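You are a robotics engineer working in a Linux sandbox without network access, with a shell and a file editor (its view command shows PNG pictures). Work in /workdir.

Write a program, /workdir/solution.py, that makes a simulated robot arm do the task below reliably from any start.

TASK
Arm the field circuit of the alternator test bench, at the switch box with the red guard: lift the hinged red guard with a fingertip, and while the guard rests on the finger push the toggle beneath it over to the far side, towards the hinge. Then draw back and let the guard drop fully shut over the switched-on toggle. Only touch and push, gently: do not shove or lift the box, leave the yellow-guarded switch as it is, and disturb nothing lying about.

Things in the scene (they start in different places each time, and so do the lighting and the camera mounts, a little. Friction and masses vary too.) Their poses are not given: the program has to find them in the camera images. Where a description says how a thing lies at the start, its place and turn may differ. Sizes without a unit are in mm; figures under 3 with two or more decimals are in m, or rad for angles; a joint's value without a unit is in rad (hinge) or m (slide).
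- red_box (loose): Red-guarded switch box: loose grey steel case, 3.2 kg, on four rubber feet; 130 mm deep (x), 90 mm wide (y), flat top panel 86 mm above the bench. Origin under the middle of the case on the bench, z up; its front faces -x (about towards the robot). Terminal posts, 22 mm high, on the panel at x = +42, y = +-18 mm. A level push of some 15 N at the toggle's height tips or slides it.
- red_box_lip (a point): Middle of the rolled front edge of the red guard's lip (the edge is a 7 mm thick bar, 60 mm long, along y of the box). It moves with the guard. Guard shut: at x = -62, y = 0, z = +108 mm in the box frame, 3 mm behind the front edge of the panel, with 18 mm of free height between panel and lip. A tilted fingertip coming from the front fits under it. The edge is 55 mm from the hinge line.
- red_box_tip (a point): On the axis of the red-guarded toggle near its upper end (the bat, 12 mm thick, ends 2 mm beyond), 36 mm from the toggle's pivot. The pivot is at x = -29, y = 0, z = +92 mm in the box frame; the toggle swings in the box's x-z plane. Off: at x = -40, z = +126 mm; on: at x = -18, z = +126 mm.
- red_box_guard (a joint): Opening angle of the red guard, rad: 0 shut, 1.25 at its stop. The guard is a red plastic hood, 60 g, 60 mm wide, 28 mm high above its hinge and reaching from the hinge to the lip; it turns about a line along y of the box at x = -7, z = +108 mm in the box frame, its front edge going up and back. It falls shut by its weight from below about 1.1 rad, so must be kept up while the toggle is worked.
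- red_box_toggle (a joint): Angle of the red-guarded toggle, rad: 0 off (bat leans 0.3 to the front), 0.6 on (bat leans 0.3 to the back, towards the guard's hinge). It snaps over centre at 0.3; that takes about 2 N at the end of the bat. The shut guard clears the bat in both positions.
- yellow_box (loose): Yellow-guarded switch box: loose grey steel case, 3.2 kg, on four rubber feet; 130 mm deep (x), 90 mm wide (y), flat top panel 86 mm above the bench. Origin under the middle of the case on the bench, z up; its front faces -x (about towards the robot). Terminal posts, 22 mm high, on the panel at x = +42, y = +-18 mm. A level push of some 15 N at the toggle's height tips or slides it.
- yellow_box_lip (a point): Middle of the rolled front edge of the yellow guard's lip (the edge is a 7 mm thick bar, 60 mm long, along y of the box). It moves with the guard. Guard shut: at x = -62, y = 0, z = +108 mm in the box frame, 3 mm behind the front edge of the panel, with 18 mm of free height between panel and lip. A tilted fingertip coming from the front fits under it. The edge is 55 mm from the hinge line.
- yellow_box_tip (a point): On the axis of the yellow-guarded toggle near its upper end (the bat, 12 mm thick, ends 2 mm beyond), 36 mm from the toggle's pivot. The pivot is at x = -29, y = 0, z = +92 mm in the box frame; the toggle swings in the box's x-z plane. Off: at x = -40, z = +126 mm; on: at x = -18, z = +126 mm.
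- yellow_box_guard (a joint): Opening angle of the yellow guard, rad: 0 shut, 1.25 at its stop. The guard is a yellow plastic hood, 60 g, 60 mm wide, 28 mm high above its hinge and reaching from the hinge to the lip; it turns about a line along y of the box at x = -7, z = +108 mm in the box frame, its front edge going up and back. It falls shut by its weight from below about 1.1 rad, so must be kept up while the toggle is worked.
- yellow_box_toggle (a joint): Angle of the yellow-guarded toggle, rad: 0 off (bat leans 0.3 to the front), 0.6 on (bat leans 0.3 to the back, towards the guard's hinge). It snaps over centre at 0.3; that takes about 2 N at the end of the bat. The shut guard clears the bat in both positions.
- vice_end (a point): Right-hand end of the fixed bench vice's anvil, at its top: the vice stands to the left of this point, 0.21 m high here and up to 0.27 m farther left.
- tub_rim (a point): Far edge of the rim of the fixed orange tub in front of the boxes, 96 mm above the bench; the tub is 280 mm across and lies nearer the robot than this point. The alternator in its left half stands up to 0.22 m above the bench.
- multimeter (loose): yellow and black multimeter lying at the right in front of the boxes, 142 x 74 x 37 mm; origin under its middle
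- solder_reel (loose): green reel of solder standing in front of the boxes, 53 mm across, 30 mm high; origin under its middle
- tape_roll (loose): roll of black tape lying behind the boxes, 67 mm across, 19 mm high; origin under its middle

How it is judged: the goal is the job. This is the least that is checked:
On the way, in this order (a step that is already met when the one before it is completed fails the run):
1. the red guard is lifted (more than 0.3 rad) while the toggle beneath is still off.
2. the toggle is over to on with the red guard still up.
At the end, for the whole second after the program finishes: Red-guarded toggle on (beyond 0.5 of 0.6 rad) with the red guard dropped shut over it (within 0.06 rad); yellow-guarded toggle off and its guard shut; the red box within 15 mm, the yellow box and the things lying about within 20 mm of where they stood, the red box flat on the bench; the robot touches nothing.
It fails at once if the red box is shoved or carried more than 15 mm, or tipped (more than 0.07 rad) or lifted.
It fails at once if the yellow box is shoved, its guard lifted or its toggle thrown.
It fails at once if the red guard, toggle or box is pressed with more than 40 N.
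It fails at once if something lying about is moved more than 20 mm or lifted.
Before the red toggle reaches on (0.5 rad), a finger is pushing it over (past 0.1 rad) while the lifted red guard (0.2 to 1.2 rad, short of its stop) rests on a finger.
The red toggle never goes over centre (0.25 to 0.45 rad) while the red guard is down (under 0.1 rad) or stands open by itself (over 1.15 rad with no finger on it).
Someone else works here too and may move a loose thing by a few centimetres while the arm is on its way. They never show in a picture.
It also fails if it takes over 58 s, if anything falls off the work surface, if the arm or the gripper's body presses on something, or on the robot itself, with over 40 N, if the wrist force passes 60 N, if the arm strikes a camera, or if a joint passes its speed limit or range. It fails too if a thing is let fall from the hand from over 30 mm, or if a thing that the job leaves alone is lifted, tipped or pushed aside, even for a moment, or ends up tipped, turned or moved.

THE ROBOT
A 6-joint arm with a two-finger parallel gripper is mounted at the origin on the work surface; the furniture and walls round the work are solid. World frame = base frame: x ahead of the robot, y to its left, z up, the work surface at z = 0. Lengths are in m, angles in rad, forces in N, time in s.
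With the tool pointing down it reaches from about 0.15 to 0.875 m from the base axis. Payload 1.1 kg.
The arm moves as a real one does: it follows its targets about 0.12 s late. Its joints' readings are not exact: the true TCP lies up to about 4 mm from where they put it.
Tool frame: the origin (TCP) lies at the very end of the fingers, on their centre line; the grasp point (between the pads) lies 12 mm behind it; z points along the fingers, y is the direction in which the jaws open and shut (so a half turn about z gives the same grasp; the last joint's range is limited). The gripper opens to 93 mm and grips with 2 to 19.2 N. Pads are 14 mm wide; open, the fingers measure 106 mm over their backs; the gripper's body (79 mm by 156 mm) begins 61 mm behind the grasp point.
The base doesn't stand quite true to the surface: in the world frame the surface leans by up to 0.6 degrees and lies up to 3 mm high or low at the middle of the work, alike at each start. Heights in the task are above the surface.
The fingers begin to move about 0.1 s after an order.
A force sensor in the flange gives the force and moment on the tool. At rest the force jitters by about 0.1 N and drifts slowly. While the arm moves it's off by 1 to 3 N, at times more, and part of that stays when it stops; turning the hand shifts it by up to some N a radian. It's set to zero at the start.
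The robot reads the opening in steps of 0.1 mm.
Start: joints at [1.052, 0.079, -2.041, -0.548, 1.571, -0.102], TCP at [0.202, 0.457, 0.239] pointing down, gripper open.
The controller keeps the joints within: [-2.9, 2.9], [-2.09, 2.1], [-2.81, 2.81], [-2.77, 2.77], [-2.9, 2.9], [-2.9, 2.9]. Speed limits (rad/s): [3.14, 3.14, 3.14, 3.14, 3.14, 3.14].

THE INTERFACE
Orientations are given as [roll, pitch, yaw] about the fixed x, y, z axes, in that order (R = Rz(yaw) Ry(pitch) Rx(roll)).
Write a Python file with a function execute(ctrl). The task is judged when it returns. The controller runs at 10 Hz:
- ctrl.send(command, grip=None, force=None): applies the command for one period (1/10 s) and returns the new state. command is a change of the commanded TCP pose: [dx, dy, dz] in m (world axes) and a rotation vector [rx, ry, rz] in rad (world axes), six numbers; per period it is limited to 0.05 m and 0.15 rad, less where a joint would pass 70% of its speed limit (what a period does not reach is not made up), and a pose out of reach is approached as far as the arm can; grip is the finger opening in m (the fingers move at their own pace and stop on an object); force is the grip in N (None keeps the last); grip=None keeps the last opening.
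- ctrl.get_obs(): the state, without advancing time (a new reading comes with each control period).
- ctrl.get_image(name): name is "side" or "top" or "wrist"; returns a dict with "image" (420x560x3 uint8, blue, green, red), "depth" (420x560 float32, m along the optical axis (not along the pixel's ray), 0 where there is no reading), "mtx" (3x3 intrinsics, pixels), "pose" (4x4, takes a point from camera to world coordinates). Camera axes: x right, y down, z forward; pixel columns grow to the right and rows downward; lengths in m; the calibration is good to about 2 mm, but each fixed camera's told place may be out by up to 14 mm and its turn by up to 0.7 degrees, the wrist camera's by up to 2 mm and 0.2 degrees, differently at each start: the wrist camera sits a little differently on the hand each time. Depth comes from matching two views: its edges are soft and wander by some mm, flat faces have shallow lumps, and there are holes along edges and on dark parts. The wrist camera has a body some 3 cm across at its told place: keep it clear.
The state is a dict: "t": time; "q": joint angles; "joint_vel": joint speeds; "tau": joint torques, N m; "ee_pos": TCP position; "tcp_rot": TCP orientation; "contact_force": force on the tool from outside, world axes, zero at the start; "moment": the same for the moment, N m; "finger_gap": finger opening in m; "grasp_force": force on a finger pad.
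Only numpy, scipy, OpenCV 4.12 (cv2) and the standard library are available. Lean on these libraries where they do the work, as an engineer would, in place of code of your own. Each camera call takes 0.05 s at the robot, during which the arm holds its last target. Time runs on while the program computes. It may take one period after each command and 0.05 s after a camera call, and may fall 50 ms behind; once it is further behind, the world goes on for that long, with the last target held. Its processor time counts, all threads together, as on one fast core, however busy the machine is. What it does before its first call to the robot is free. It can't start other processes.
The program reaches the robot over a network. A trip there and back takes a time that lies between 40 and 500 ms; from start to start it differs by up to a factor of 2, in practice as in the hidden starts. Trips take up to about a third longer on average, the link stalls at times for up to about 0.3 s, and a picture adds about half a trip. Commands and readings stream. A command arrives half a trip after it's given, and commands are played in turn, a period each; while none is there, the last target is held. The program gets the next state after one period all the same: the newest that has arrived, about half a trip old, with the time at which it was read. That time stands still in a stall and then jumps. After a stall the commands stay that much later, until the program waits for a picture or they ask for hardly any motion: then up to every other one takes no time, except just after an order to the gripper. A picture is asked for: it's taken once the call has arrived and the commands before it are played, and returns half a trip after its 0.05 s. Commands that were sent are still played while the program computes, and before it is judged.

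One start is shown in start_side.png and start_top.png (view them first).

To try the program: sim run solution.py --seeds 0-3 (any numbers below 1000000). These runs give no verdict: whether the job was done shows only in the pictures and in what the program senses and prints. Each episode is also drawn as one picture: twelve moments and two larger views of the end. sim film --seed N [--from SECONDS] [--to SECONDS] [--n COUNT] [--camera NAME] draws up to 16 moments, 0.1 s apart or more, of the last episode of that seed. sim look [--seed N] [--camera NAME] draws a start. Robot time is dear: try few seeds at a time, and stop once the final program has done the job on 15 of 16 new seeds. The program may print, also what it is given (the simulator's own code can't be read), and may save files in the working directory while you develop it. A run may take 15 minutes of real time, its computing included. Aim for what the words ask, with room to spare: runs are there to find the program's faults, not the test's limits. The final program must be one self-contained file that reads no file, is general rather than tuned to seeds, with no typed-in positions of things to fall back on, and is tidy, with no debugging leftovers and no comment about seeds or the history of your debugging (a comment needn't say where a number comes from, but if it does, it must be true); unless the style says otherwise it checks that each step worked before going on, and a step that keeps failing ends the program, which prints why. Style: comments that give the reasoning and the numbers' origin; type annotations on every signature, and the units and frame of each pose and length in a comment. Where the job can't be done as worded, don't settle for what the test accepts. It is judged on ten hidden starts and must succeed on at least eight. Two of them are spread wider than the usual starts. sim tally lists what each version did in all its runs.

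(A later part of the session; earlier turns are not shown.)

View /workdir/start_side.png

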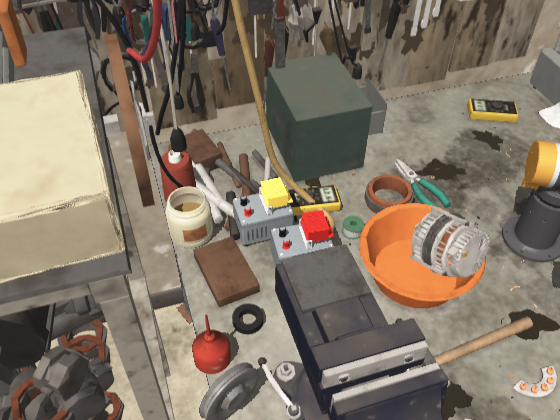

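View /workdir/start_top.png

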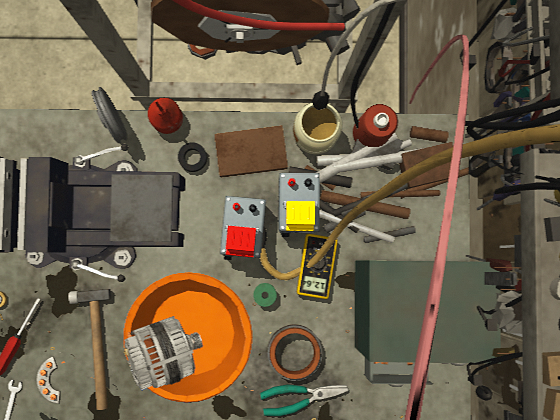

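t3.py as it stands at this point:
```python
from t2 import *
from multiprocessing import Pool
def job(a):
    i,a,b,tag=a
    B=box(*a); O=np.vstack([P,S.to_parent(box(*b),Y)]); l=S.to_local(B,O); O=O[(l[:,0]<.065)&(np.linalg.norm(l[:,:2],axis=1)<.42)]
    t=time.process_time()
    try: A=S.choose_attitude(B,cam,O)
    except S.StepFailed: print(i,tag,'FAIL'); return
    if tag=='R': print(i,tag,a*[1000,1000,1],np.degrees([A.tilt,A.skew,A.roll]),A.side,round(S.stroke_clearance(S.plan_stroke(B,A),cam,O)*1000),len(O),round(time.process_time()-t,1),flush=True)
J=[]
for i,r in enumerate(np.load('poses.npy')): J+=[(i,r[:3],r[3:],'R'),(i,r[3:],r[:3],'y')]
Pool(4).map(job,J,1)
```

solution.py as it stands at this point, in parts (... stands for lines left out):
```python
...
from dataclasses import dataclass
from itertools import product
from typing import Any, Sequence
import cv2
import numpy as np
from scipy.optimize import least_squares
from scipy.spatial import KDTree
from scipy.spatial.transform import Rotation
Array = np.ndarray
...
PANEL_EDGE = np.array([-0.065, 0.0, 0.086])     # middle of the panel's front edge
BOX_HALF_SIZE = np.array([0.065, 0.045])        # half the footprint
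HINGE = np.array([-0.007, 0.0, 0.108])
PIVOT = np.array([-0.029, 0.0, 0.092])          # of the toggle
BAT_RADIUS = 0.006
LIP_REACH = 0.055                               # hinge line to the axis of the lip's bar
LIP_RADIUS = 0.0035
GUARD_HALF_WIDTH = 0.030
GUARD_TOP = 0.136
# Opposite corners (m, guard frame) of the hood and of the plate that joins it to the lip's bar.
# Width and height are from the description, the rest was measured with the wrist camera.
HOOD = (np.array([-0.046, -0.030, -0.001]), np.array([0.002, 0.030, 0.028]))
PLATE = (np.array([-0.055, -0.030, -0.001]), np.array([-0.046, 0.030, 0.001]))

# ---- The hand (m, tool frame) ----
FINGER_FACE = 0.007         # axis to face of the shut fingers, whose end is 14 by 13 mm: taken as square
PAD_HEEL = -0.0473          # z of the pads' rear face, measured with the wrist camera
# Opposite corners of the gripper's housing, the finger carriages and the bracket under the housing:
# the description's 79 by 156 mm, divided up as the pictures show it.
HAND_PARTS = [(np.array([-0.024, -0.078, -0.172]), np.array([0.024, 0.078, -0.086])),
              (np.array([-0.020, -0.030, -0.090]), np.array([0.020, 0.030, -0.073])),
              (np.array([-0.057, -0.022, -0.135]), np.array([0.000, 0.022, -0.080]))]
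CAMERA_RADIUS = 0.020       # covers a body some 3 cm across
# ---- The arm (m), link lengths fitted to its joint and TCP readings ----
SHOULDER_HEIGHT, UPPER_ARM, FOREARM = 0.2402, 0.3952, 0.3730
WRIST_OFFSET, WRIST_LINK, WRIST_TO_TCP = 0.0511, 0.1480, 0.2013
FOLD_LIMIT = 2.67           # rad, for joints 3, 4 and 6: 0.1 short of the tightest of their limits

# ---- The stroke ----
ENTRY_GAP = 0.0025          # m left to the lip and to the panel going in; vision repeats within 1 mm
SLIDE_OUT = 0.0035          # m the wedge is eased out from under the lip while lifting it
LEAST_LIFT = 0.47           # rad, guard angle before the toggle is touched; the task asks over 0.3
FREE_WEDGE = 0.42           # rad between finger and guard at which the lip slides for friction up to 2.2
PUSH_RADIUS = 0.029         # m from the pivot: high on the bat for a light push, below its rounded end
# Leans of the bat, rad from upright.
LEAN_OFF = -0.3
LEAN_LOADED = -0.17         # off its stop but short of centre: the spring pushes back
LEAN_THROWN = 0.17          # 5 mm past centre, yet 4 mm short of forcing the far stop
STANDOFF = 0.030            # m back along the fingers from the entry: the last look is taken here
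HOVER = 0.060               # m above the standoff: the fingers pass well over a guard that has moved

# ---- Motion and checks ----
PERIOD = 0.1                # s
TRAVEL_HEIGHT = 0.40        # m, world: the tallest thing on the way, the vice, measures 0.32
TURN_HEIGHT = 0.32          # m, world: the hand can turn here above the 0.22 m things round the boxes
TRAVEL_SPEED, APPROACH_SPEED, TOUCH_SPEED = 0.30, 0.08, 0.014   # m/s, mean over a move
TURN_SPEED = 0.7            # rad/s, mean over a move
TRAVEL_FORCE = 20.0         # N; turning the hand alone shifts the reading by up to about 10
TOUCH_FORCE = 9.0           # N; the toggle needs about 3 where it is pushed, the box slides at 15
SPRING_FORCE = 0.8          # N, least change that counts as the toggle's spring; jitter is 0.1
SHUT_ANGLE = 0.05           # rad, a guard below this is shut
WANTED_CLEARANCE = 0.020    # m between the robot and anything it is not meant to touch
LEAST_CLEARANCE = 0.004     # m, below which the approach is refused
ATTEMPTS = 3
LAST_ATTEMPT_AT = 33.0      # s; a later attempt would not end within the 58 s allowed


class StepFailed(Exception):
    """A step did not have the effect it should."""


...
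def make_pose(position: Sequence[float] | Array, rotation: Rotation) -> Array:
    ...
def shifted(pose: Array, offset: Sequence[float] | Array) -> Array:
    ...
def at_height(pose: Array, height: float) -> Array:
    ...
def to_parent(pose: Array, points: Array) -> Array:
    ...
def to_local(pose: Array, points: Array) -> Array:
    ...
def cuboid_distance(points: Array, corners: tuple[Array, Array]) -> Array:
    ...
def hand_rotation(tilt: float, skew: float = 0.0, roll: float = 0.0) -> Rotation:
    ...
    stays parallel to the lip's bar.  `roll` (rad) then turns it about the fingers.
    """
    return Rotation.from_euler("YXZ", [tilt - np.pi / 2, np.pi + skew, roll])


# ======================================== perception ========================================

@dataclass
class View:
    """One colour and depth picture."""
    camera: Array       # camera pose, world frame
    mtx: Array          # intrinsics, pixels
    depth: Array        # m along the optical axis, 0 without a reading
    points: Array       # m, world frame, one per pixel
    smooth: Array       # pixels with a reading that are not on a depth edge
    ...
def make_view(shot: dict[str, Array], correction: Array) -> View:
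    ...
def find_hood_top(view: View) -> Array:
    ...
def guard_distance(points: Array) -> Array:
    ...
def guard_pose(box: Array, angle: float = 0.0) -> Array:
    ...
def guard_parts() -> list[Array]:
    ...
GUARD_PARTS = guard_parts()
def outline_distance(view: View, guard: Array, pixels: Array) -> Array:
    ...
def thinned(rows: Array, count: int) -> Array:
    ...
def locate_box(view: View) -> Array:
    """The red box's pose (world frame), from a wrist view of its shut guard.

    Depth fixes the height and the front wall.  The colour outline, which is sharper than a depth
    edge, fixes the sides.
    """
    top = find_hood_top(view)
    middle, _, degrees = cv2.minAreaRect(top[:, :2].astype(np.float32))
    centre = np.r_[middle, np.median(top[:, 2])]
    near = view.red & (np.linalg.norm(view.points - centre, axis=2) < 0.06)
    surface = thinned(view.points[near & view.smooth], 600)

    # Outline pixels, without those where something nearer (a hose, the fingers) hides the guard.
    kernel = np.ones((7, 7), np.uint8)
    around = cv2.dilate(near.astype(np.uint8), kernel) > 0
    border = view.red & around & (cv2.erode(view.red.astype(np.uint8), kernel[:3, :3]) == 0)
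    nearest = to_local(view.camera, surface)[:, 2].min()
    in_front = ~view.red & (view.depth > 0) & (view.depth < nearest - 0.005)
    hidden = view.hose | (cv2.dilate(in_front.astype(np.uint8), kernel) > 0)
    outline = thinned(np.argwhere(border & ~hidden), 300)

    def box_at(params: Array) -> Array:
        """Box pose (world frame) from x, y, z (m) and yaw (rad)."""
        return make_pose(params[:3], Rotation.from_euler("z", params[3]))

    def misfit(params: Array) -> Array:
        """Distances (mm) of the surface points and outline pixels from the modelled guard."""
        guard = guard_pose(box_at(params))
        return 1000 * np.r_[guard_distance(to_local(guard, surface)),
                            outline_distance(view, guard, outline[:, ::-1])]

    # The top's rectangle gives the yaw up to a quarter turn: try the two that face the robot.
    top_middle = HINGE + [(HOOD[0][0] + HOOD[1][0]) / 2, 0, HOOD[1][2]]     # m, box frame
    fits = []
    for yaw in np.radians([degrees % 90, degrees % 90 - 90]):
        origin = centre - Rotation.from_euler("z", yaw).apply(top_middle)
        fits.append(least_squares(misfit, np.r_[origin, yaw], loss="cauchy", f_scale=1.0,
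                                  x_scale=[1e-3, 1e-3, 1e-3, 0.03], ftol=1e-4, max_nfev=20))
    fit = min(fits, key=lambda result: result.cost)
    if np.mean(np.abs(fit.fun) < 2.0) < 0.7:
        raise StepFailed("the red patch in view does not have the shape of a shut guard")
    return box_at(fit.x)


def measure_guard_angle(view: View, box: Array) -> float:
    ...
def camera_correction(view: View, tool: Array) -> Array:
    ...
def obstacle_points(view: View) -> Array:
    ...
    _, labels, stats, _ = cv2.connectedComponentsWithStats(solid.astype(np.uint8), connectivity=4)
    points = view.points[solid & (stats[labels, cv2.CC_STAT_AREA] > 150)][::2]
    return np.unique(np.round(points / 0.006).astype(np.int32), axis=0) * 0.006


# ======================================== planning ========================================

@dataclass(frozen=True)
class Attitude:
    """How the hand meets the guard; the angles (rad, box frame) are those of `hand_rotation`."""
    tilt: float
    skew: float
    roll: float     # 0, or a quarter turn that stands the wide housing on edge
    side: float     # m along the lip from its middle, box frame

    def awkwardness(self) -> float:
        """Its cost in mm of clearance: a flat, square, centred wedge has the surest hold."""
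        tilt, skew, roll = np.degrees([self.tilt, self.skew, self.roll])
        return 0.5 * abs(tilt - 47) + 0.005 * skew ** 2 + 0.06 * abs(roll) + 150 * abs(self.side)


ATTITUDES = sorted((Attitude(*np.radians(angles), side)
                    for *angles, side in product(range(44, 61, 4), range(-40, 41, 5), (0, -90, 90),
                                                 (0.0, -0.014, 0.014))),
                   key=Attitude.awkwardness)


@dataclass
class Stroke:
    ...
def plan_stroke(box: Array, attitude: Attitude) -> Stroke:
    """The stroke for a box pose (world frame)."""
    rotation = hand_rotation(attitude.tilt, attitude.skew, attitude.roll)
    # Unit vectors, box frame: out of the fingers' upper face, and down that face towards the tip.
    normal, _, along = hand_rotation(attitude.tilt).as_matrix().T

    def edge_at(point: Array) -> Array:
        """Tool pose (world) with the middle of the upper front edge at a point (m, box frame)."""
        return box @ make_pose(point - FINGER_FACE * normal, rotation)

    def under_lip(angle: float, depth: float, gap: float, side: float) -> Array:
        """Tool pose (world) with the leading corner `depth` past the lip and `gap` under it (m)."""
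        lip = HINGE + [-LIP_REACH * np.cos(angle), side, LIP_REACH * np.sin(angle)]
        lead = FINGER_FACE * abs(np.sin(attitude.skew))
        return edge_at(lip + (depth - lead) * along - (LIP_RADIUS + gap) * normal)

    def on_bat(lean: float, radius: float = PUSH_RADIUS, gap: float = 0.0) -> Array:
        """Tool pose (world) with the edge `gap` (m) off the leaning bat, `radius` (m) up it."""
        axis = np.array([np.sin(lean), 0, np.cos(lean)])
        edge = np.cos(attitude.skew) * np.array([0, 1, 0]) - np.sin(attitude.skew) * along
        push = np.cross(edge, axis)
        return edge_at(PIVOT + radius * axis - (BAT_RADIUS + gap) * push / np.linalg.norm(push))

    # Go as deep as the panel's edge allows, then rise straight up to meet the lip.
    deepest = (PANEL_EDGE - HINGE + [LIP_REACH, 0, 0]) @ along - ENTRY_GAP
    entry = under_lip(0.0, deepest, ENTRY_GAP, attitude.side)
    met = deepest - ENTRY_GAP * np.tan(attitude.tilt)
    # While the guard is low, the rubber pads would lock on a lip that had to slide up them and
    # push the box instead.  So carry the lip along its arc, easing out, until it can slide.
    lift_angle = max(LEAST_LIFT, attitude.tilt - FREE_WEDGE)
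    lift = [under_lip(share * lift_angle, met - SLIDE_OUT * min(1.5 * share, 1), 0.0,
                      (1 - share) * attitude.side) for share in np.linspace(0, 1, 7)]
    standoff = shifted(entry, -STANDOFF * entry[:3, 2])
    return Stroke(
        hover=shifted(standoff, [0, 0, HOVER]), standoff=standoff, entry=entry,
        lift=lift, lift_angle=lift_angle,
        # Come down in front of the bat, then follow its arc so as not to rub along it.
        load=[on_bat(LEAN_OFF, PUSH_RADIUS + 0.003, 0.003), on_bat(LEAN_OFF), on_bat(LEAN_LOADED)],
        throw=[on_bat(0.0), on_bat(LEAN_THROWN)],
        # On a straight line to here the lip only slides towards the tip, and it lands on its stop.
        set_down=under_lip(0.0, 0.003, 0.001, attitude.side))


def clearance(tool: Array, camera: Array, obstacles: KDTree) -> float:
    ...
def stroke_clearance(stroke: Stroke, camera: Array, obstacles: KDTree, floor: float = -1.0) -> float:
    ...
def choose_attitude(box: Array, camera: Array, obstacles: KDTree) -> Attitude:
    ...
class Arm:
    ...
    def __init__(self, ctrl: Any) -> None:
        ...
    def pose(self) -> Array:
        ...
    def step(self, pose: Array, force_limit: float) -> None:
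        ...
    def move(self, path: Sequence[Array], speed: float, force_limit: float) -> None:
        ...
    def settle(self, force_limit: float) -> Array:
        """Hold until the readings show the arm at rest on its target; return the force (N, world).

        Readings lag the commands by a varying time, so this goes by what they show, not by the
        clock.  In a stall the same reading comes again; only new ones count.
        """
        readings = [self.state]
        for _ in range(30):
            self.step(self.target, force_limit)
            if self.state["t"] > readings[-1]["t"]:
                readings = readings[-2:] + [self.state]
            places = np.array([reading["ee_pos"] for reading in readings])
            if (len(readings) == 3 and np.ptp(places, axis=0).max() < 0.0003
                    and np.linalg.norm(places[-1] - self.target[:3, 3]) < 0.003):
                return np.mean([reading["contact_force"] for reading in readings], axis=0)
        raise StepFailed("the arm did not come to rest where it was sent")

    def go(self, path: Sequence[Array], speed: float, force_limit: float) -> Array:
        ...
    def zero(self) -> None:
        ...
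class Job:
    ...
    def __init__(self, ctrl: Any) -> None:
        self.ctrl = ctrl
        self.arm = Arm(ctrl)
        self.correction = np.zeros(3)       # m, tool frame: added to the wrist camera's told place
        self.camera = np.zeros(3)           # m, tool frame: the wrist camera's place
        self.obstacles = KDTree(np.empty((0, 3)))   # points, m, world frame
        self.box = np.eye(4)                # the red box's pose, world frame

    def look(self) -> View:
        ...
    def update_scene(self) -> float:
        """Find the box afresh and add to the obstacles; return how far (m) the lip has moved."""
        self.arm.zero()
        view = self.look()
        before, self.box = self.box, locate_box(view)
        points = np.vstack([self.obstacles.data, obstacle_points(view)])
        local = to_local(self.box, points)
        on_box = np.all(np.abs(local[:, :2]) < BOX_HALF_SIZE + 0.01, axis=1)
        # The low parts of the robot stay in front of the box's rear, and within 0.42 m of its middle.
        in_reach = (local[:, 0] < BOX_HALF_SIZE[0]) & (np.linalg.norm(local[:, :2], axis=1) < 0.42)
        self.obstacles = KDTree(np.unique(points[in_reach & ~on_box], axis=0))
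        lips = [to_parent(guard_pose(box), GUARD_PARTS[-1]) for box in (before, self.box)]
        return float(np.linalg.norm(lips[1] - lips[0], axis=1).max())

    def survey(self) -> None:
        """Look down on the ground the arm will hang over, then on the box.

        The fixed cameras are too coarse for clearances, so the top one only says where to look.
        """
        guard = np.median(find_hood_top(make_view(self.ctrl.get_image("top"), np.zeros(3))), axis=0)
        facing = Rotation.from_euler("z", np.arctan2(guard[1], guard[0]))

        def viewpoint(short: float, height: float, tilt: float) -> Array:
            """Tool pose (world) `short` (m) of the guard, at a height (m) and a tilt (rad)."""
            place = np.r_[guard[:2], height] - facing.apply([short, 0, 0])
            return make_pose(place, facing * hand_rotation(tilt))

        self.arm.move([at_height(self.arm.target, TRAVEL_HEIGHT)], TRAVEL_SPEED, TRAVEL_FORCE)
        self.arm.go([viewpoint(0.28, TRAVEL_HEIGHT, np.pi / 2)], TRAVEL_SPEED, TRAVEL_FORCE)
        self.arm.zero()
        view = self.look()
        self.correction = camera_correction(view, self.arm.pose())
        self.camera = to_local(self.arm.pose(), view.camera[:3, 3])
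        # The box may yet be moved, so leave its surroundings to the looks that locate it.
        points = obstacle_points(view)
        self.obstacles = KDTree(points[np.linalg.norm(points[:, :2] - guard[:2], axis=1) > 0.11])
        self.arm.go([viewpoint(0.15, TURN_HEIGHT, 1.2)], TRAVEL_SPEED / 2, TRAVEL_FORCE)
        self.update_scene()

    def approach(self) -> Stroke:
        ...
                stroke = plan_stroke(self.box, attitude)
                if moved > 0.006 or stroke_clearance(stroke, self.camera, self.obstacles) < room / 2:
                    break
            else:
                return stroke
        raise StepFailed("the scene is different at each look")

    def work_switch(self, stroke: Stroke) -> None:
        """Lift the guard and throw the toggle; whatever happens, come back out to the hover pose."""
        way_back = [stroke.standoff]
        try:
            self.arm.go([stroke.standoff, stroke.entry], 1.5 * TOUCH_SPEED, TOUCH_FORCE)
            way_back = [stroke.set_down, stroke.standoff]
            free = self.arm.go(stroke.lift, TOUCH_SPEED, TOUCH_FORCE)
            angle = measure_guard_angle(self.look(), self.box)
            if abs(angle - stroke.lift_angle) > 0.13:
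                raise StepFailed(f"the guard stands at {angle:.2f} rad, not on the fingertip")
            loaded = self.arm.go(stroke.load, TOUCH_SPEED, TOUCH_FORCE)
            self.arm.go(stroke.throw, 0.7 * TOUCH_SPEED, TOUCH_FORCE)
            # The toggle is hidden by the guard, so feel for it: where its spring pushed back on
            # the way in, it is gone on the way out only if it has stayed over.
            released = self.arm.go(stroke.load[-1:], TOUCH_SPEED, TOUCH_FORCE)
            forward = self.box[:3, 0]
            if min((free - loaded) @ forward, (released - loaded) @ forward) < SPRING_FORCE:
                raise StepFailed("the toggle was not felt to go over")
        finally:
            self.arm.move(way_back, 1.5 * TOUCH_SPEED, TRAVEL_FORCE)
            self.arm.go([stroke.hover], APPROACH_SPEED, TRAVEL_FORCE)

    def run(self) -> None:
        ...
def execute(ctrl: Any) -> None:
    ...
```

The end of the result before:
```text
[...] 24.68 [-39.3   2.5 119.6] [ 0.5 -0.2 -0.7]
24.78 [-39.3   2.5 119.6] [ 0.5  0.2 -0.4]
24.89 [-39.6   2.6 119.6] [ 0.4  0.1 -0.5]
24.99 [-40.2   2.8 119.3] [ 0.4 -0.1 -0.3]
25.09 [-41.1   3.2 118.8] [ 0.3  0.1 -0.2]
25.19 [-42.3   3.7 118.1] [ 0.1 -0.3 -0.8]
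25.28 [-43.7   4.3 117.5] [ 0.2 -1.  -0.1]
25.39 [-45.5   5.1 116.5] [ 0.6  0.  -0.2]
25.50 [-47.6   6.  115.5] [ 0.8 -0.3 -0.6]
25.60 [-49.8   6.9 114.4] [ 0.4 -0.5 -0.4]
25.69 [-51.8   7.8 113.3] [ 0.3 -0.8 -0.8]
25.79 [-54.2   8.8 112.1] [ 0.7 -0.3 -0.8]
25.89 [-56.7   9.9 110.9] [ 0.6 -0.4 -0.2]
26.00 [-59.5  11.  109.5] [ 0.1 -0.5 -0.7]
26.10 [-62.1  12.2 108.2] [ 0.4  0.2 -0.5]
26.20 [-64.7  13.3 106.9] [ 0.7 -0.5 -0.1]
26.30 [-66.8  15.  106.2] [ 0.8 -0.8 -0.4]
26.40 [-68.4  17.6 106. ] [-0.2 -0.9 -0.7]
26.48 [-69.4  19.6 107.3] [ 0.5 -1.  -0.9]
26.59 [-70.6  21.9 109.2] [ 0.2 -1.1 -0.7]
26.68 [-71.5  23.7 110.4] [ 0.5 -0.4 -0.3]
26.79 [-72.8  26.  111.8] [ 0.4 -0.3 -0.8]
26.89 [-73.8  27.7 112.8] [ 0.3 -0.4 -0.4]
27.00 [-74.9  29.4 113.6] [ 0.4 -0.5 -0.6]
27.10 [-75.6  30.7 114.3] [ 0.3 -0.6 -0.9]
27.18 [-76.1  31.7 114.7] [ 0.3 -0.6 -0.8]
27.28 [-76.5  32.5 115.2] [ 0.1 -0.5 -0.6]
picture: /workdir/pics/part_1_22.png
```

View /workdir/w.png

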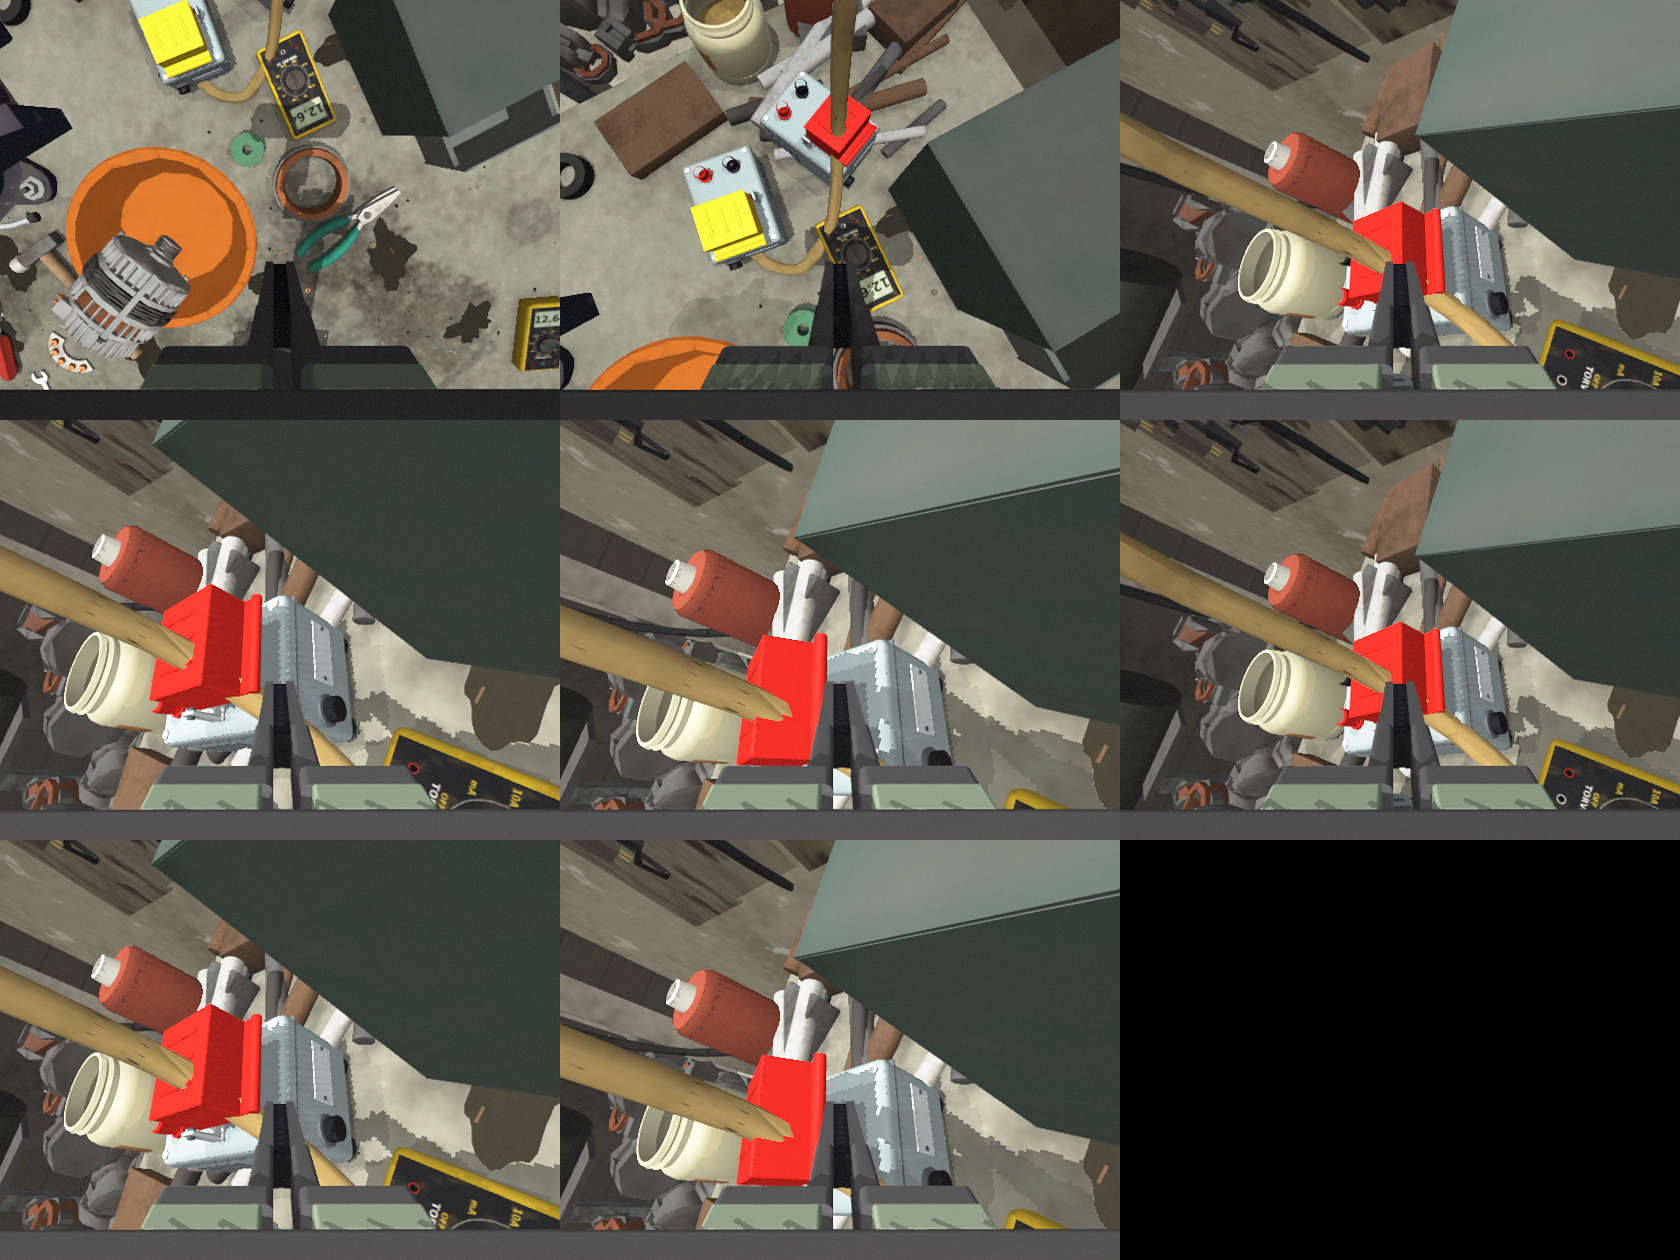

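```bash
cd /workdir; sim film --seed 22 --from 21.5 --to 23.5 --n 4 --camera wrist; python -c "
import cv2,glob,os
f=max(glob.glob('pics/part*'),key=os.path.getmtime); im=cv2.imread(f); print(f,im.shape); cv2.imwrite('m.png',cv2.resize(im,None,fx=1.5,fy=1.5,interpolation=cv2.INTER_CUBIC))"
```

View /workdir/m.png

```text
picture: /workdir/pics/part_2_22.png
pics/part_2_22.png (900, 1200, 3)
```

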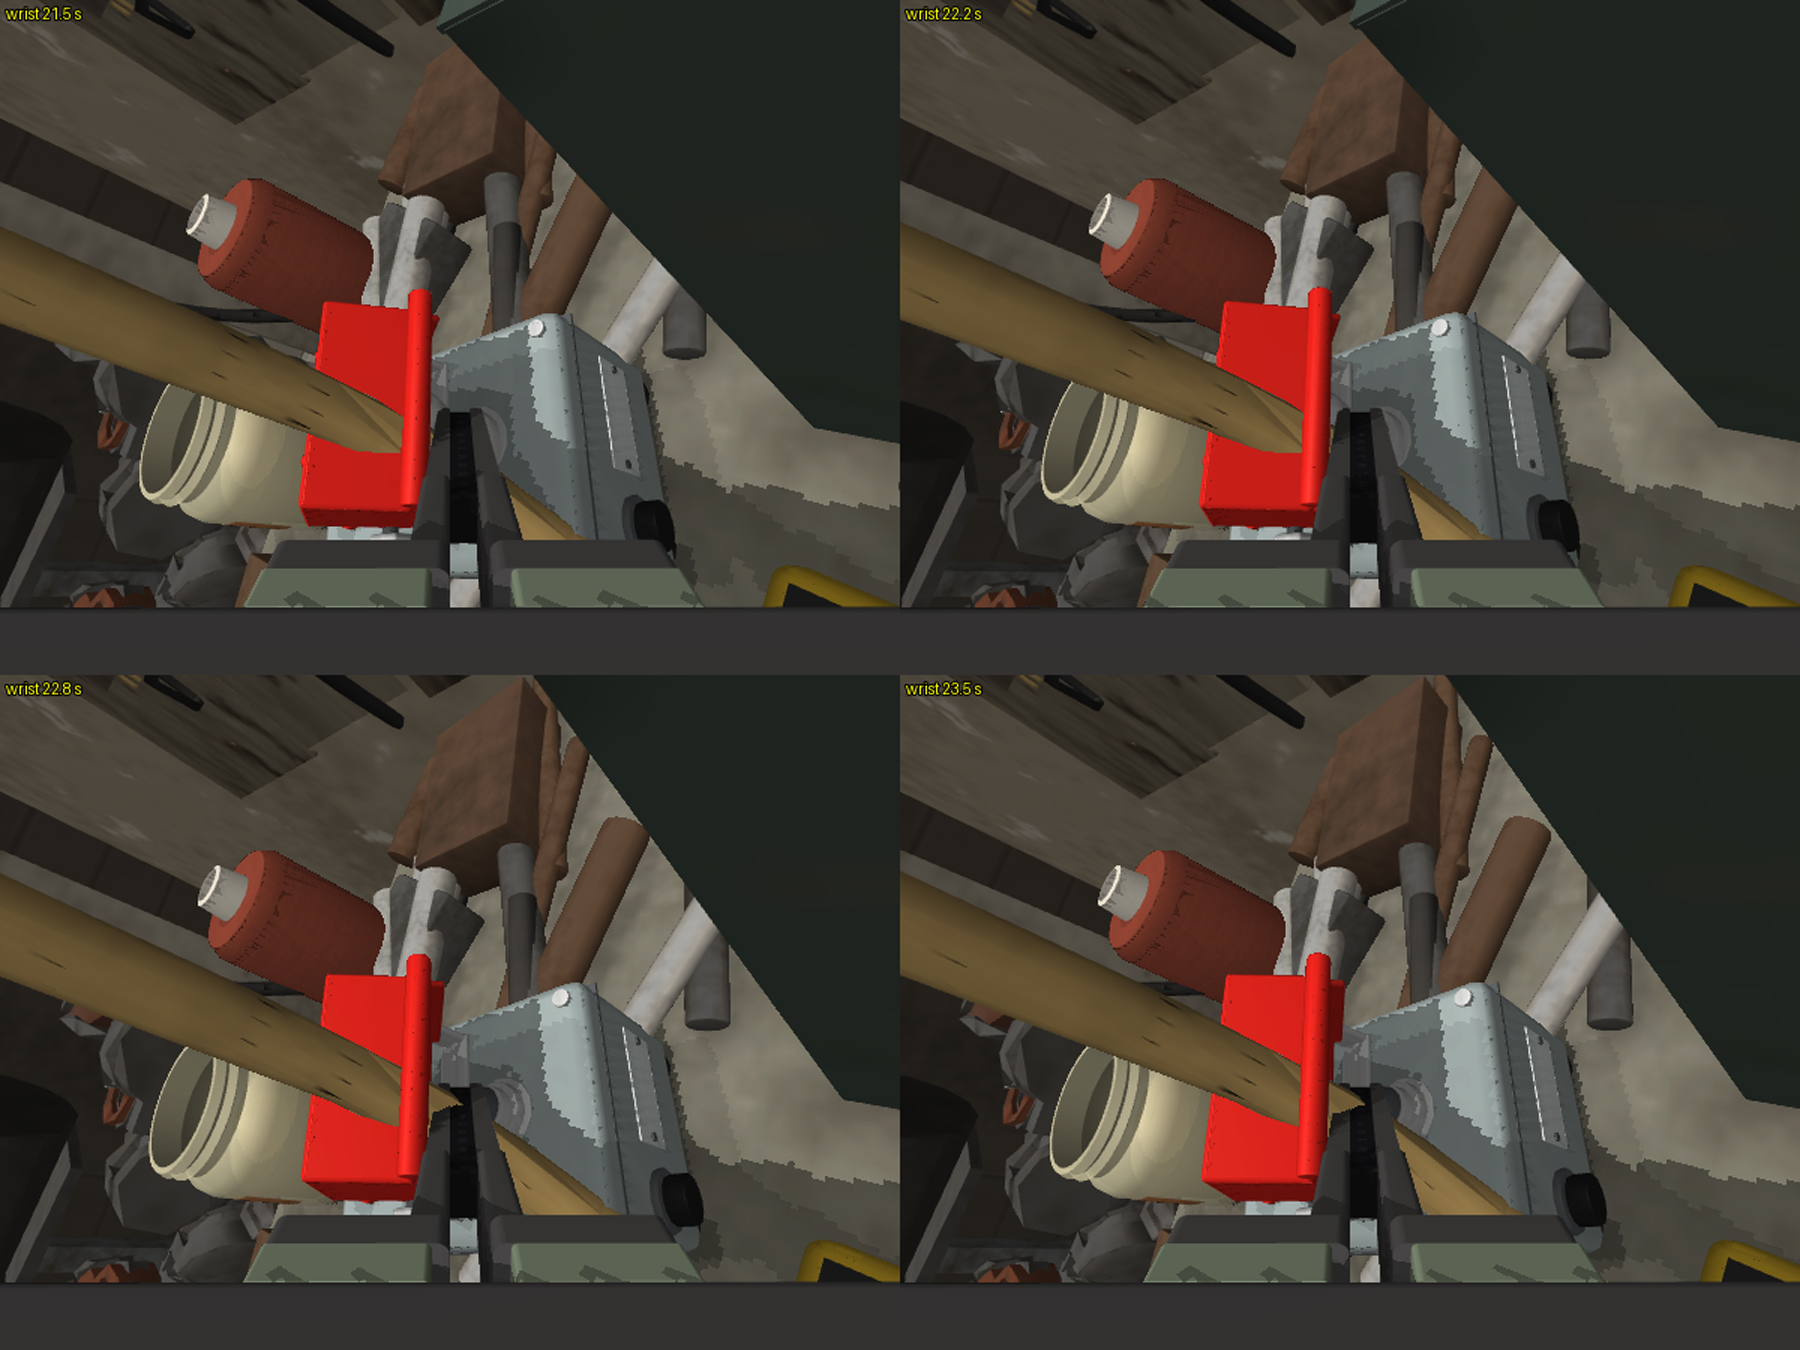

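```bash
cd /workdir; python - <<'E'
s=open('solution.py').read()
def rep(a,b,n=1):
    global s
    assert s.count(a)==n,(a,s.count(a))
    s=s.replace(a,b)
def between(a,b,new):
    global s
    i=s.index(a); j=s.index(b,i) if b else len(s)
    s=s[:i]+new+s[j:]
between("ATTITUDES = ","@dataclass\nclass Stroke",'''# Tilt and skew (degrees) both carry the lip further up the fingers during the push.  Their sum is
# bounded so that it stays below the step to the thicker shanks, 48 mm from the tip.
ATTITUDES = sorted((Attitude(*np.radians([tilt, skew, roll]), side)
                    for tilt, skew, roll, side in product(range(44, 61, 4), range(-40, 41, 5),
                                                          (0, -90, 90), (0.0, -0.014, 0.014))
                    if tilt + 0.8 * abs(skew) <= 80),
                   key=Attitude.awkwardness)


''')
rep("PUSH_RADIUS = 0.029","PUSH_RADIUS = 0.030")
rep("LEAN_THROWN = 0.17 ","LEAN_THROWN = 0.16 ")
rep("PUSH_RADIUS + 0.003, 0.003","PUSH_RADIUS + 0.002, 0.003")
rep("SLIDE_OUT = 0.0035 ","SLIDE_OUT = 0.003  ")
rep("SPRING_FORCE = 0.8          # N, least change that counts as the toggle's spring; jitter is 0.1","SPRING_FORCE = 1.3          # N, least that counts as the toggle's spring: half what it takes to throw")
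rep("free = self.arm.go(stroke.lift","self.arm.go(stroke.lift")
rep('''            if min((free - loaded) @ forward, (released - loaded) @ forward) < SPRING_FORCE:
''','''            if not -released @ forward < SPRING_FORCE < (released - loaded) @ forward:
''')
rep('''return np.mean([reading["contact_force"] for reading in readings], axis=0)''','''return np.mean([reading["contact_force"] for reading in readings], axis=0) - self.rest_force''')
open('solution.py','w').write(s)
E
sed -i 's/r-s.rest_force/r/' dbg.txt
sed -i 's/    t=time.process_time()/    O=S.KDTree(O); t=time.process_time()/; s/len(O),//; s/if tag==.R.: print/if S.stroke_clearance(S.plan_stroke(B,A),cam,O)<.017: print/' t3.py; OMP_NUM_THREADS=1 python t3.py | sort -n;  cat solution.py dbg.txt > dev.py; for s in 37 78 45 9; do sim run dev.py --seeds $s; done
```

```text
hose left 35
1 y [561. -52. -27.] [56. 30.  0.] -0.014 14 2.9
5 y [ 619. -121.    7.] [ 56. -15.   0.] 0.014 13 2.1
13 y [540. -52. -24.] [56. 25.  0.] -0.014 14 1.9
22 R [ 551. -335.   25.] [ 48. -40.  90.] 0.014 11 2.7
28 y [ 646. -100.   -0.] [52. -5.  0.] 0.014 12 1.7
37 R FAIL
45 R [602. -85.  14.] [56. -5.  0.] 0.014 12 1.8
46 y [ 550. -358.   12.] [ 48. -40.  90.] 0.014 14 2.3
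49 y FAIL
51 y [512. -39. -14.] [60. 25.  0.] -0.014 16 1.9
54 R [ 534. -355.   11.] [ 48. -40.  90.] 0.014 13 2.8
63 y [603. -34. -25.] [56. 30. 90.] -0.014 9 2.6
72 y [523. -65. -29.] [60. 25.  0.] -0.014 16 2.3
78 R [ 573. -329.   33.] [44. 40. 90.] -0.014 7 2.5
seed 37: ran (29.94 s, 1.23 s of it while the program computed)
  peaks (forces smoothed over 0.04 s; joint_speed as a share of its limit): {'wrist_N': 4.82, 'joint_speed': 0.44}
  printed:
    3.9 camera_correction [ 0.79  0.56 -2.16]
    6.2 locate_box (array([ 546.51, -354.58,  104.48]), 19.0)
    6.2 choose_attitude (array([ 48., -40.,  90.]), 0.014, 'room 10', 4713)
    11.2 locate_box (array([ 545.59, -354.25,  104.78]), 19.1)
    12.9 locate_box (array([ 545.83, -354.48,  105.03]), 18.9)
    15.4   go F [-0.35 -0.25 -0.02] err [-0.05 -0.09  0.02]
    18.3   go F [-2.52  1.21 -1.45] err [-0.27 -0.43  0.01]
    18.3 measure_guard_angle 0.45
    21.1   go F [-2.73 -1.85 -1.04] err [-0.19 -0.17 -0.44]
    22.7   go F [-1.61 -0.73  0.6 ] err [ 0.   -0.34  0.81]
    24.0   go F [ 0.65 -0.2  -0.4 ] err [-0.01 -0.1   0.  ]
    28.1 measure_guard_angle 0.0
    Done: the toggle is on and the guard is shut.
    rec/r_92216495.pkl
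seed 37 drawn, picture: /workdir/pics/film_11_37.png
1 run
seed 78: ran (28.55 s, 1.06 s of it while the program computed)
  peaks (forces smoothed over 0.04 s; joint_speed as a share of its limit): {'wrist_N': 4.78, 'joint_speed': 0.42}
  printed:
    3.8 camera_correction [ 1.35 -1.12 -0.69]
    5.9 locate_box (array([ 564.22, -332.28,  105.48]), 30.3)
    5.9 choose_attitude (array([ 48., -40.,  90.]), 0.014, 'room 9', 3758)
    10.3 locate_box (array([ 562.68, -331.36,  105.35]), 30.0)
    12.0 locate_box (array([ 563.35, -332.64,  105.19]), 30.5)
    14.3   go F [-0.44  0.19 -0.11] err [ 0.03  0.15 -0.06]
    17.2   go F [-4.09  0.59 -1.  ] err [-0.1  -0.1   0.02]
    17.2 measure_guard_angle 0.44
    19.8   go F [-2.36 -1.96 -0.54] err [-0.13 -0.03 -0.51]
    21.3   go F [-1.4  -0.71  0.25] err [ 0.05 -0.12  0.56]
    22.6   go F [ 0.38  0.66 -0.26] err [ 0.07  0.11 -0.08]
    26.8 measure_guard_angle 0.0
    Done: the toggle is on and the guard is shut.
    rec/r_92217496.pkl
seed 78 drawn, picture: /workdir/pics/film_12_78.png
1 run
seed 45: ran (27.48 s, 0.9 s of it while the program computed)
  peaks (forces smoothed over 0.04 s; joint_speed as a share of its limit): {'wrist_N': 3.98, 'joint_speed': 0.39}
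  printed:
    3.5 camera_correction [ 1.5   0.47 -1.28]
    5.7 locate_box (array([604.19, -88.76, 105.08]), 12.5)
    5.7 choose_attitude (array([56., -5.,  0.]), 0.014, 'room 16', 4948)
    9.2 locate_box (array([604.32, -88.6 , 106.24]), 12.5)
    11.1 locate_box (array([604.38, -88.46, 106.56]), 12.4)
    13.3   go F [-0.27 -0.18  0.03] err [0.04 0.04 0.12]
    16.6   go F [-0.4   0.36 -1.15] err [ 0.04 -0.    0.07]
    16.6 measure_guard_angle 0.56
    18.9   go F [-3.23 -0.62  0.79] err [ 0.02 -0.09 -0.12]
    20.5   go F [-0.45  0.15 -0.68] err [0.05 0.07 0.05]
    21.8   go F [ 0.44  0.28 -0.7 ] err [ 0.06 -0.01  0.  ]
    25.7 measure_guard_angle -0.01
    Done: the toggle is on and the guard is shut.
    rec/r_92218564.pkl
seed 45 drawn, picture: /workdir/pics/film_13_45.png
1 run
seed 9: ran (28.21 s, 0.58 s of it while the program computed)
  peaks (forces smoothed over 0.04 s; joint_speed as a share of its limit): {'wrist_N': 4.01, 'joint_speed': 0.43}
  printed:
    3.7 camera_correction [ 0.17 -0.74  0.07]
    5.8 locate_box (array([ 586.92, -298.72,  105.47]), -2.4)
    5.8 choose_attitude (array([ 48.,  -5., -90.]), 0.0, 'room 20', 3698)
    11.0 locate_box (array([ 586.51, -300.57,  105.67]), -3.5)
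    12.6 locate_box (array([ 586.48, -300.  ,  105.66]), -3.2)
    15.0   go F [-0.28  0.28  0.07] err [-0.02  0.05 -0.03]
    17.8   go F [-2.86  0.36 -0.88] err [-0.1   0.06 -0.09]
    17.8 measure_guard_angle 0.46
    19.9   go F [-3.34  0.35 -0.53] err [-0.22 -0.07 -0.46]
    21.5   go F [-0.83  0.33 -0.44] err [ 0.01  0.06 -0.02]
    22.7   go F [ 0.7   0.26 -0.76] err [-0.01  0.05 -0.15]
    26.5 measure_guard_angle 0.0
    Done: the toggle is on and the guard is shut.
    rec/r_92219617.pkl
seed 9 drawn, picture: /workdir/pics/film_14_9.png
1 run
```

```bash
cd /workdir; cat > t4.py <<'E'
import glob,ld,cv2,numpy as np,solution as S
np.set_printoptions(precision=2,suppress=True)
out=[]
for f in sorted(glob.glob('rec/*.pkl')):
    R=ld.load(f); n,d,o=R['shots'][1]
    T=S.make_pose(o['ee_pos'],S.Rotation.from_euler('xyz',o['tcp_rot']))
    c=S.camera_correction(S.make_view(d,np.zeros(3)),T); v=S.make_view(d,T[:3,:3]@c)
    pr=lambda p:(lambda c:c[...,:2]/c[...,2:])(S.to_local(v.camera,S.to_parent(T,np.array(p)))@v.mtx.T)
    u=pr([.007,0,0]); k=8; A=np.array([[k,0,170-k*u[0]],[0,k,100-k*u[1]]])
    im=cv2.warpAffine((255*(d['image']/255.)**.6).astype(np.uint8),A,(340,300),flags=cv2.INTER_CUBIC)
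    for z in (0,-.002,-.004):
        a,b=[tuple((pr([.007,y,z])*k+A[:,2]).astype(int)) for y in (-.0065,.0065)]
        for p in (a,b): cv2.circle(im,p,2,(0,0,255) if z==0 else (0,255,0),-1)
    out.append(im); print(c*1000)
out=out[:10]
cv2.imwrite('m.png',np.vstack([np.hstack(out[:5]),np.hstack(out[5:])]))
E
python t4.py
```

View /workdir/m.png

```text
[ 1.9  -0.18 -0.82]
[ 1.21  1.52 -0.13]
[ 1.9  -0.18 -0.83]
[ 1.03  0.1  -1.03]
[ 0.23 -0.69 -1.44]
[0.38 0.04 0.32]
[ 1.04  0.73 -2.01]
[ 1.49 -0.92 -0.53]
[ 1.62  0.47 -1.28]
[ 0.33 -0.53  0.24]
```

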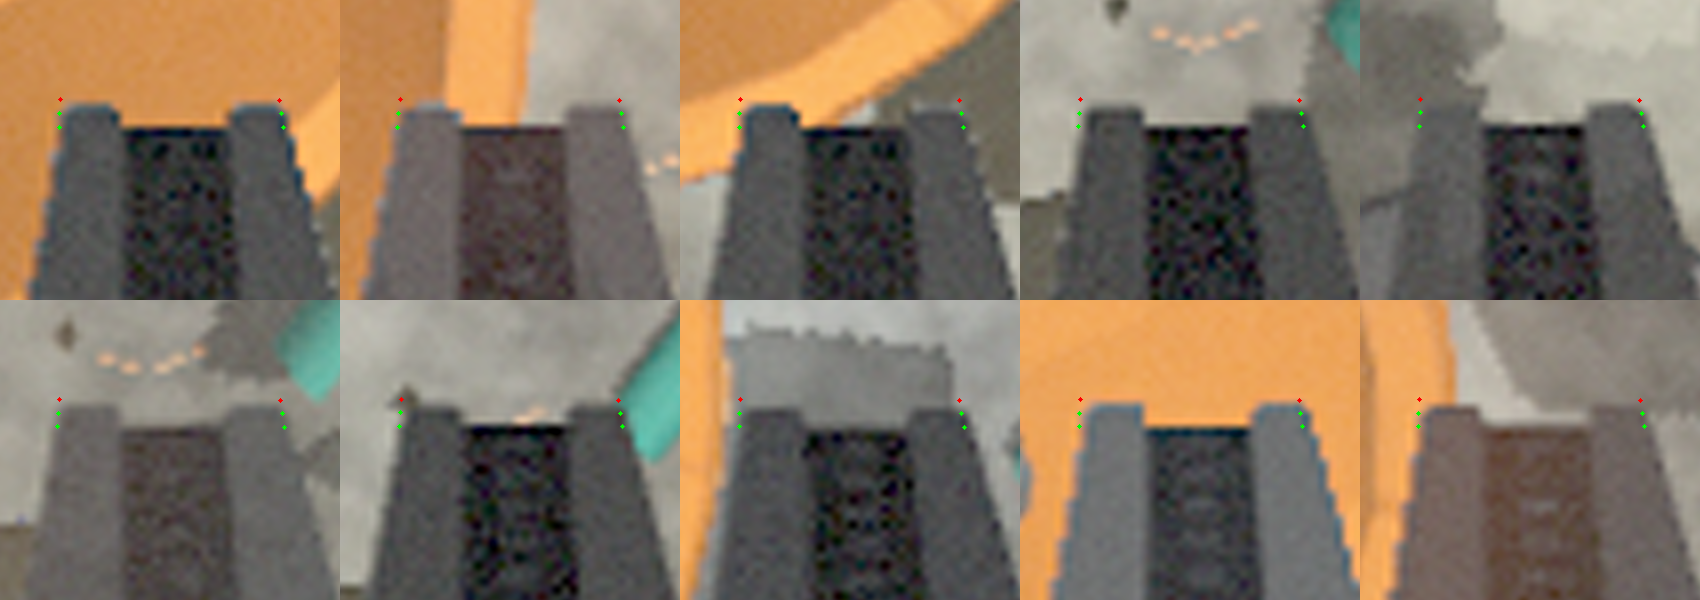

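```bash
cd /workdir; python - <<'E'
s=open('solution.py').read()
def rep(a,b,n=1):
    global s
    assert s.count(a)==n,(a,s.count(a))
    s=s.replace(a,b)
def between(a,b,new):
    global s
    i=s.index(a); j=s.index(b,i) if b else len(s)
    s=s[:i]+new+s[j:]
rep("PAD_HEEL = -0.0473 ","PAD_HEEL = -0.0464 ")
rep("LEAST_LIFT = 0.47 ","LEAST_LIFT = 0.52 ")
rep("met - SLIDE_OUT * min(1.5 * share, 1)","met - SLIDE_OUT * share ** 0.75")
rep("So carry the lip along its arc, easing out, until it can slide.","So carry the lip along its arc until it can slide, easing out\n    # fastest at first, when the risk is greatest.")
rep("LAST_ATTEMPT_AT = 33.0      # s; a later attempt would not end within the 58 s allowed","LAST_ATTEMPT_AT = 27.0      # s; an attempt takes up to 28 of the 58 s allowed")
rep('''        self.box = np.eye(4) ''','''        self.guard = np.zeros(3)            # m, world frame: where the guard was last seen
        self.box = np.eye(4) ''')
rep('''        before, self.box = self.box, locate_box(view)
''','''        before, self.box = self.box, locate_box(view)
        self.guard = to_parent(self.box, HOOD_TOP)
''')
rep('''    top_middle = HINGE + [(HOOD[0][0] + HOOD[1][0]) / 2, 0, HOOD[1][2]]     # m, box frame
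''','')
rep("apply(top_middle)","apply(HOOD_TOP)")
rep("GUARD_TOP = 0.136\n","")
rep('''np.array([-0.046, 0.030, 0.001]))
''','''np.array([-0.046, 0.030, 0.001]))
HOOD_TOP = HINGE + [(HOOD[0][0] + HOOD[1][0]) / 2, 0.0, HOOD[1][2]]     # its middle; m, box frame
''')
s=s.replace("GUARD_TOP","HOOD_TOP[2]")
between("    def survey(","    def work_switch",'''    def viewpoint(self, short: float, height: float, tilt: float) -> Array:
        """Tool pose (world frame) `short` (m) of the guard, at a height (m) and a tilt (rad)."""
        facing = Rotation.from_euler("z", np.arctan2(self.guard[1], self.guard[0]))
        place = np.r_[self.guard[:2], height] - facing.apply([short, 0, 0])
        return make_pose(place, facing * hand_rotation(tilt))

    def survey(self) -> None:
        """Look down on the ground that the arm will hang over, and calibrate the wrist camera.

        The fixed cameras are too coarse for clearances, so the top one only says where to look.
        """
        top = make_view(self.ctrl.get_image("top"), np.zeros(3))
        self.guard = np.median(find_hood_top(top), axis=0)
        self.arm.move([at_height(self.arm.target, TRAVEL_HEIGHT)], TRAVEL_SPEED, TRAVEL_FORCE)
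        # Joint 4 will hang about 0.28 m short of the guard.
        self.arm.go([self.viewpoint(0.28, TRAVEL_HEIGHT, np.pi / 2)], TRAVEL_SPEED, TRAVEL_FORCE)
        self.arm.zero()
        view = self.look()
        self.correction = camera_correction(view, self.arm.pose())
        self.camera = to_local(self.arm.pose(), view.camera[:3, 3])
        # The box may yet be moved, so leave its place to the looks that locate it.
        points = obstacle_points(view)
        self.obstacles = KDTree(points[np.linalg.norm(points[:, :2] - self.guard[:2], axis=1) > 0.11])

    def rise(self) -> None:
        """Go straight up to the height at which the hand may turn and cross, unless above it."""
        if self.arm.target[2, 3] < TURN_HEIGHT - 0.01:
            self.arm.move([at_height(self.arm.target, TURN_HEIGHT)], TRAVEL_SPEED / 2, TRAVEL_FORCE)

    def approach(self) -> Stroke:
        """Find the box from above, then come down to the standoff with a look at each stage.

        Someone may move a box meanwhile, so a look that shows a change starts the descent anew.
        """
        self.rise()
        # From here the box and both its neighbourhoods are in view, clear of the fingers.
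        self.arm.go([self.viewpoint(0.15, TURN_HEIGHT, 1.2)], TRAVEL_SPEED / 2, TRAVEL_FORCE)
        self.update_scene()
        for _ in range(ATTEMPTS):
            attitude = choose_attitude(self.box, self.camera, self.obstacles)
            stroke = plan_stroke(self.box, attitude)
            room = stroke_clearance(stroke, self.camera, self.obstacles)
            # The clearances hold for a straight descent, so turn and cross above everything.
            self.rise()
            self.arm.move([at_height(stroke.hover, TURN_HEIGHT)], TRAVEL_SPEED / 2, TRAVEL_FORCE)
            for stage, speed, force_limit in (("hover", 2 * APPROACH_SPEED, TRAVEL_FORCE),
                                              ("standoff", APPROACH_SPEED, TOUCH_FORCE)):
                self.arm.go([getattr(stroke, stage)], speed, force_limit)
                moved = self.update_scene()
                stroke = plan_stroke(self.box, attitude)
                if moved > MOVED or stroke_clearance(stroke, self.camera, self.obstacles) < room / 2:
                    break
            else:
                return stroke
        raise StepFailed("the scene is different at each look")

''')
rep("the box and both its neighbourhoods are in view","the box and the things beside it are in view")
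rep("ATTEMPTS = 3\n","MOVED = 0.006               # m; two looks at a box that stands still differ by up to about 2 mm\nATTEMPTS = 3\n")
open('solution.py','w').write(s)
E
cat > fault.txt <<'E'

_lb=locate_box; _n=[0]
def locate_box(v):
    B=_lb(v); _n[0]+=1
    if _n[0]==FAULT[0]: B=shifted(B,FAULT[1]); print('   injected')
    return B
E
(cat solution.py dbg.txt fault.txt; echo "FAULT=(1,[0.03,0.025,0])") > f1.py
(cat solution.py dbg.txt fault.txt; echo "FAULT=(3,[-0.0035,0,0.0025]); MOVED=0.009; FAULT=(3,[-0.008,0,0])") > f2.py
sim run f1.py --seeds 16; sim run f2.py --seeds 21
```

```text
seed 16: ran (34.1 s, 1.96 s of it while the program computed)
  peaks (forces smoothed over 0.04 s; joint_speed as a share of its limit): {'wrist_N': 3.92, 'joint_speed': 0.44}
  printed:
    3.9 camera_correction [1.37 0.32 1.34]
    6.1 locate_box (array([ 566.78, -337.74,  103.28]), 3.4)
       injected
    6.1 choose_attitude (array([ 52., -25.,   0.]), 0.0, 'room 19', 4551)
    9.3 locate_box (array([ 567.46, -339.06,  104.28]), 2.9)
    9.3 choose_attitude (array([ 48., -30.,  90.]), 0.0, 'room 16', 5019)
    15.9 locate_box (array([ 566.77, -337.87,  104.2 ]), 3.2)
    17.6 locate_box (array([ 566.9 , -338.29,  104.35]), 3.2)
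    19.9   go F [-0.29  0.07 -0.21] err [-0.01  0.08 -0.1 ]
    22.8   go F [-0.92 -0.33 -1.34] err [ 0.19  0.44 -0.03]
    22.8 measure_guard_angle 0.52
    25.2   go F [-4.15 -0.6   0.79] err [-0.2  -0.17 -0.58]
    27.0   go F [-0.36  0.12 -0.47] err [ 0.02  0.12 -0.03]
    28.4   go F [ 0.07 -0.17 -0.76] err [ 0.01  0.08 -0.16]
    32.4 measure_guard_angle 0.0
    Done: the toggle is on and the guard is shut.
    rec/r_92221764.pkl
seed 16 drawn, picture: /workdir/pics/film_15_16.png
1 run
seed 21: ran (43.33 s, 1.73 s of it while the program computed)
  peaks (forces smoothed over 0.04 s; joint_speed as a share of its limit): {'wrist_N': 3.82, 'joint_speed': 0.38}
  printed:
    3.4 camera_correction [-0.3   0.18  0.82]
    5.5 locate_box (array([586.66, -39.92, 105.07]), -11.8)
    5.5 choose_attitude (array([56., 30.,  0.]), 0.0, 'room 19', 4566)
    8.6 locate_box (array([587.24, -40.01, 105.98]), -12.1)
    10.4 locate_box (array([587.12, -40.08, 106.2 ]), -11.9)
       injected
    13.1   go F [-0.37 -0.28  0.23] err [0.05 0.09 0.1 ]
    16.2   go F [ 0.27  0.02 -0.71] err [ 0.02  0.08 -0.01]
    16.2 measure_guard_angle 0.01
    Trying again: the guard stands at 0.01 rad, not on the fingertip.
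    22.6 locate_box (array([586.62, -39.83, 105.04]), -11.8)
    22.6 choose_attitude (array([56., 30.,  0.]), 0.0, 'room 19', 5420)
    25.7 locate_box (array([587.28, -39.99, 105.95]), -12.2)
    27.5 locate_box (array([587.12, -40.14, 106.17]), -11.8)
    29.7   go F [ 0.01 -0.09 -0.17] err [0.07 0.33 0.06]
    32.7   go F [-0.21  0.51 -1.11] err [0.09 0.36 0.01]
    32.7 measure_guard_angle 0.56
    35.0   go F [-3.7   0.38  1.07] err [ 0.03  0.38 -0.34]
    36.5   go F [-0.5   0.43 -0.29] err [0.1  0.28 0.1 ]
    37.8   go F [ 0.01  0.11 -0.65] err [0.1  0.51 0.01]
    41.6 measure_guard_angle 0.0
    Done: the toggle is on and the guard is shut.
    rec/r_92223497.pkl
seed 21 drawn, picture: /workdir/pics/film_16_21.png
1 run
```

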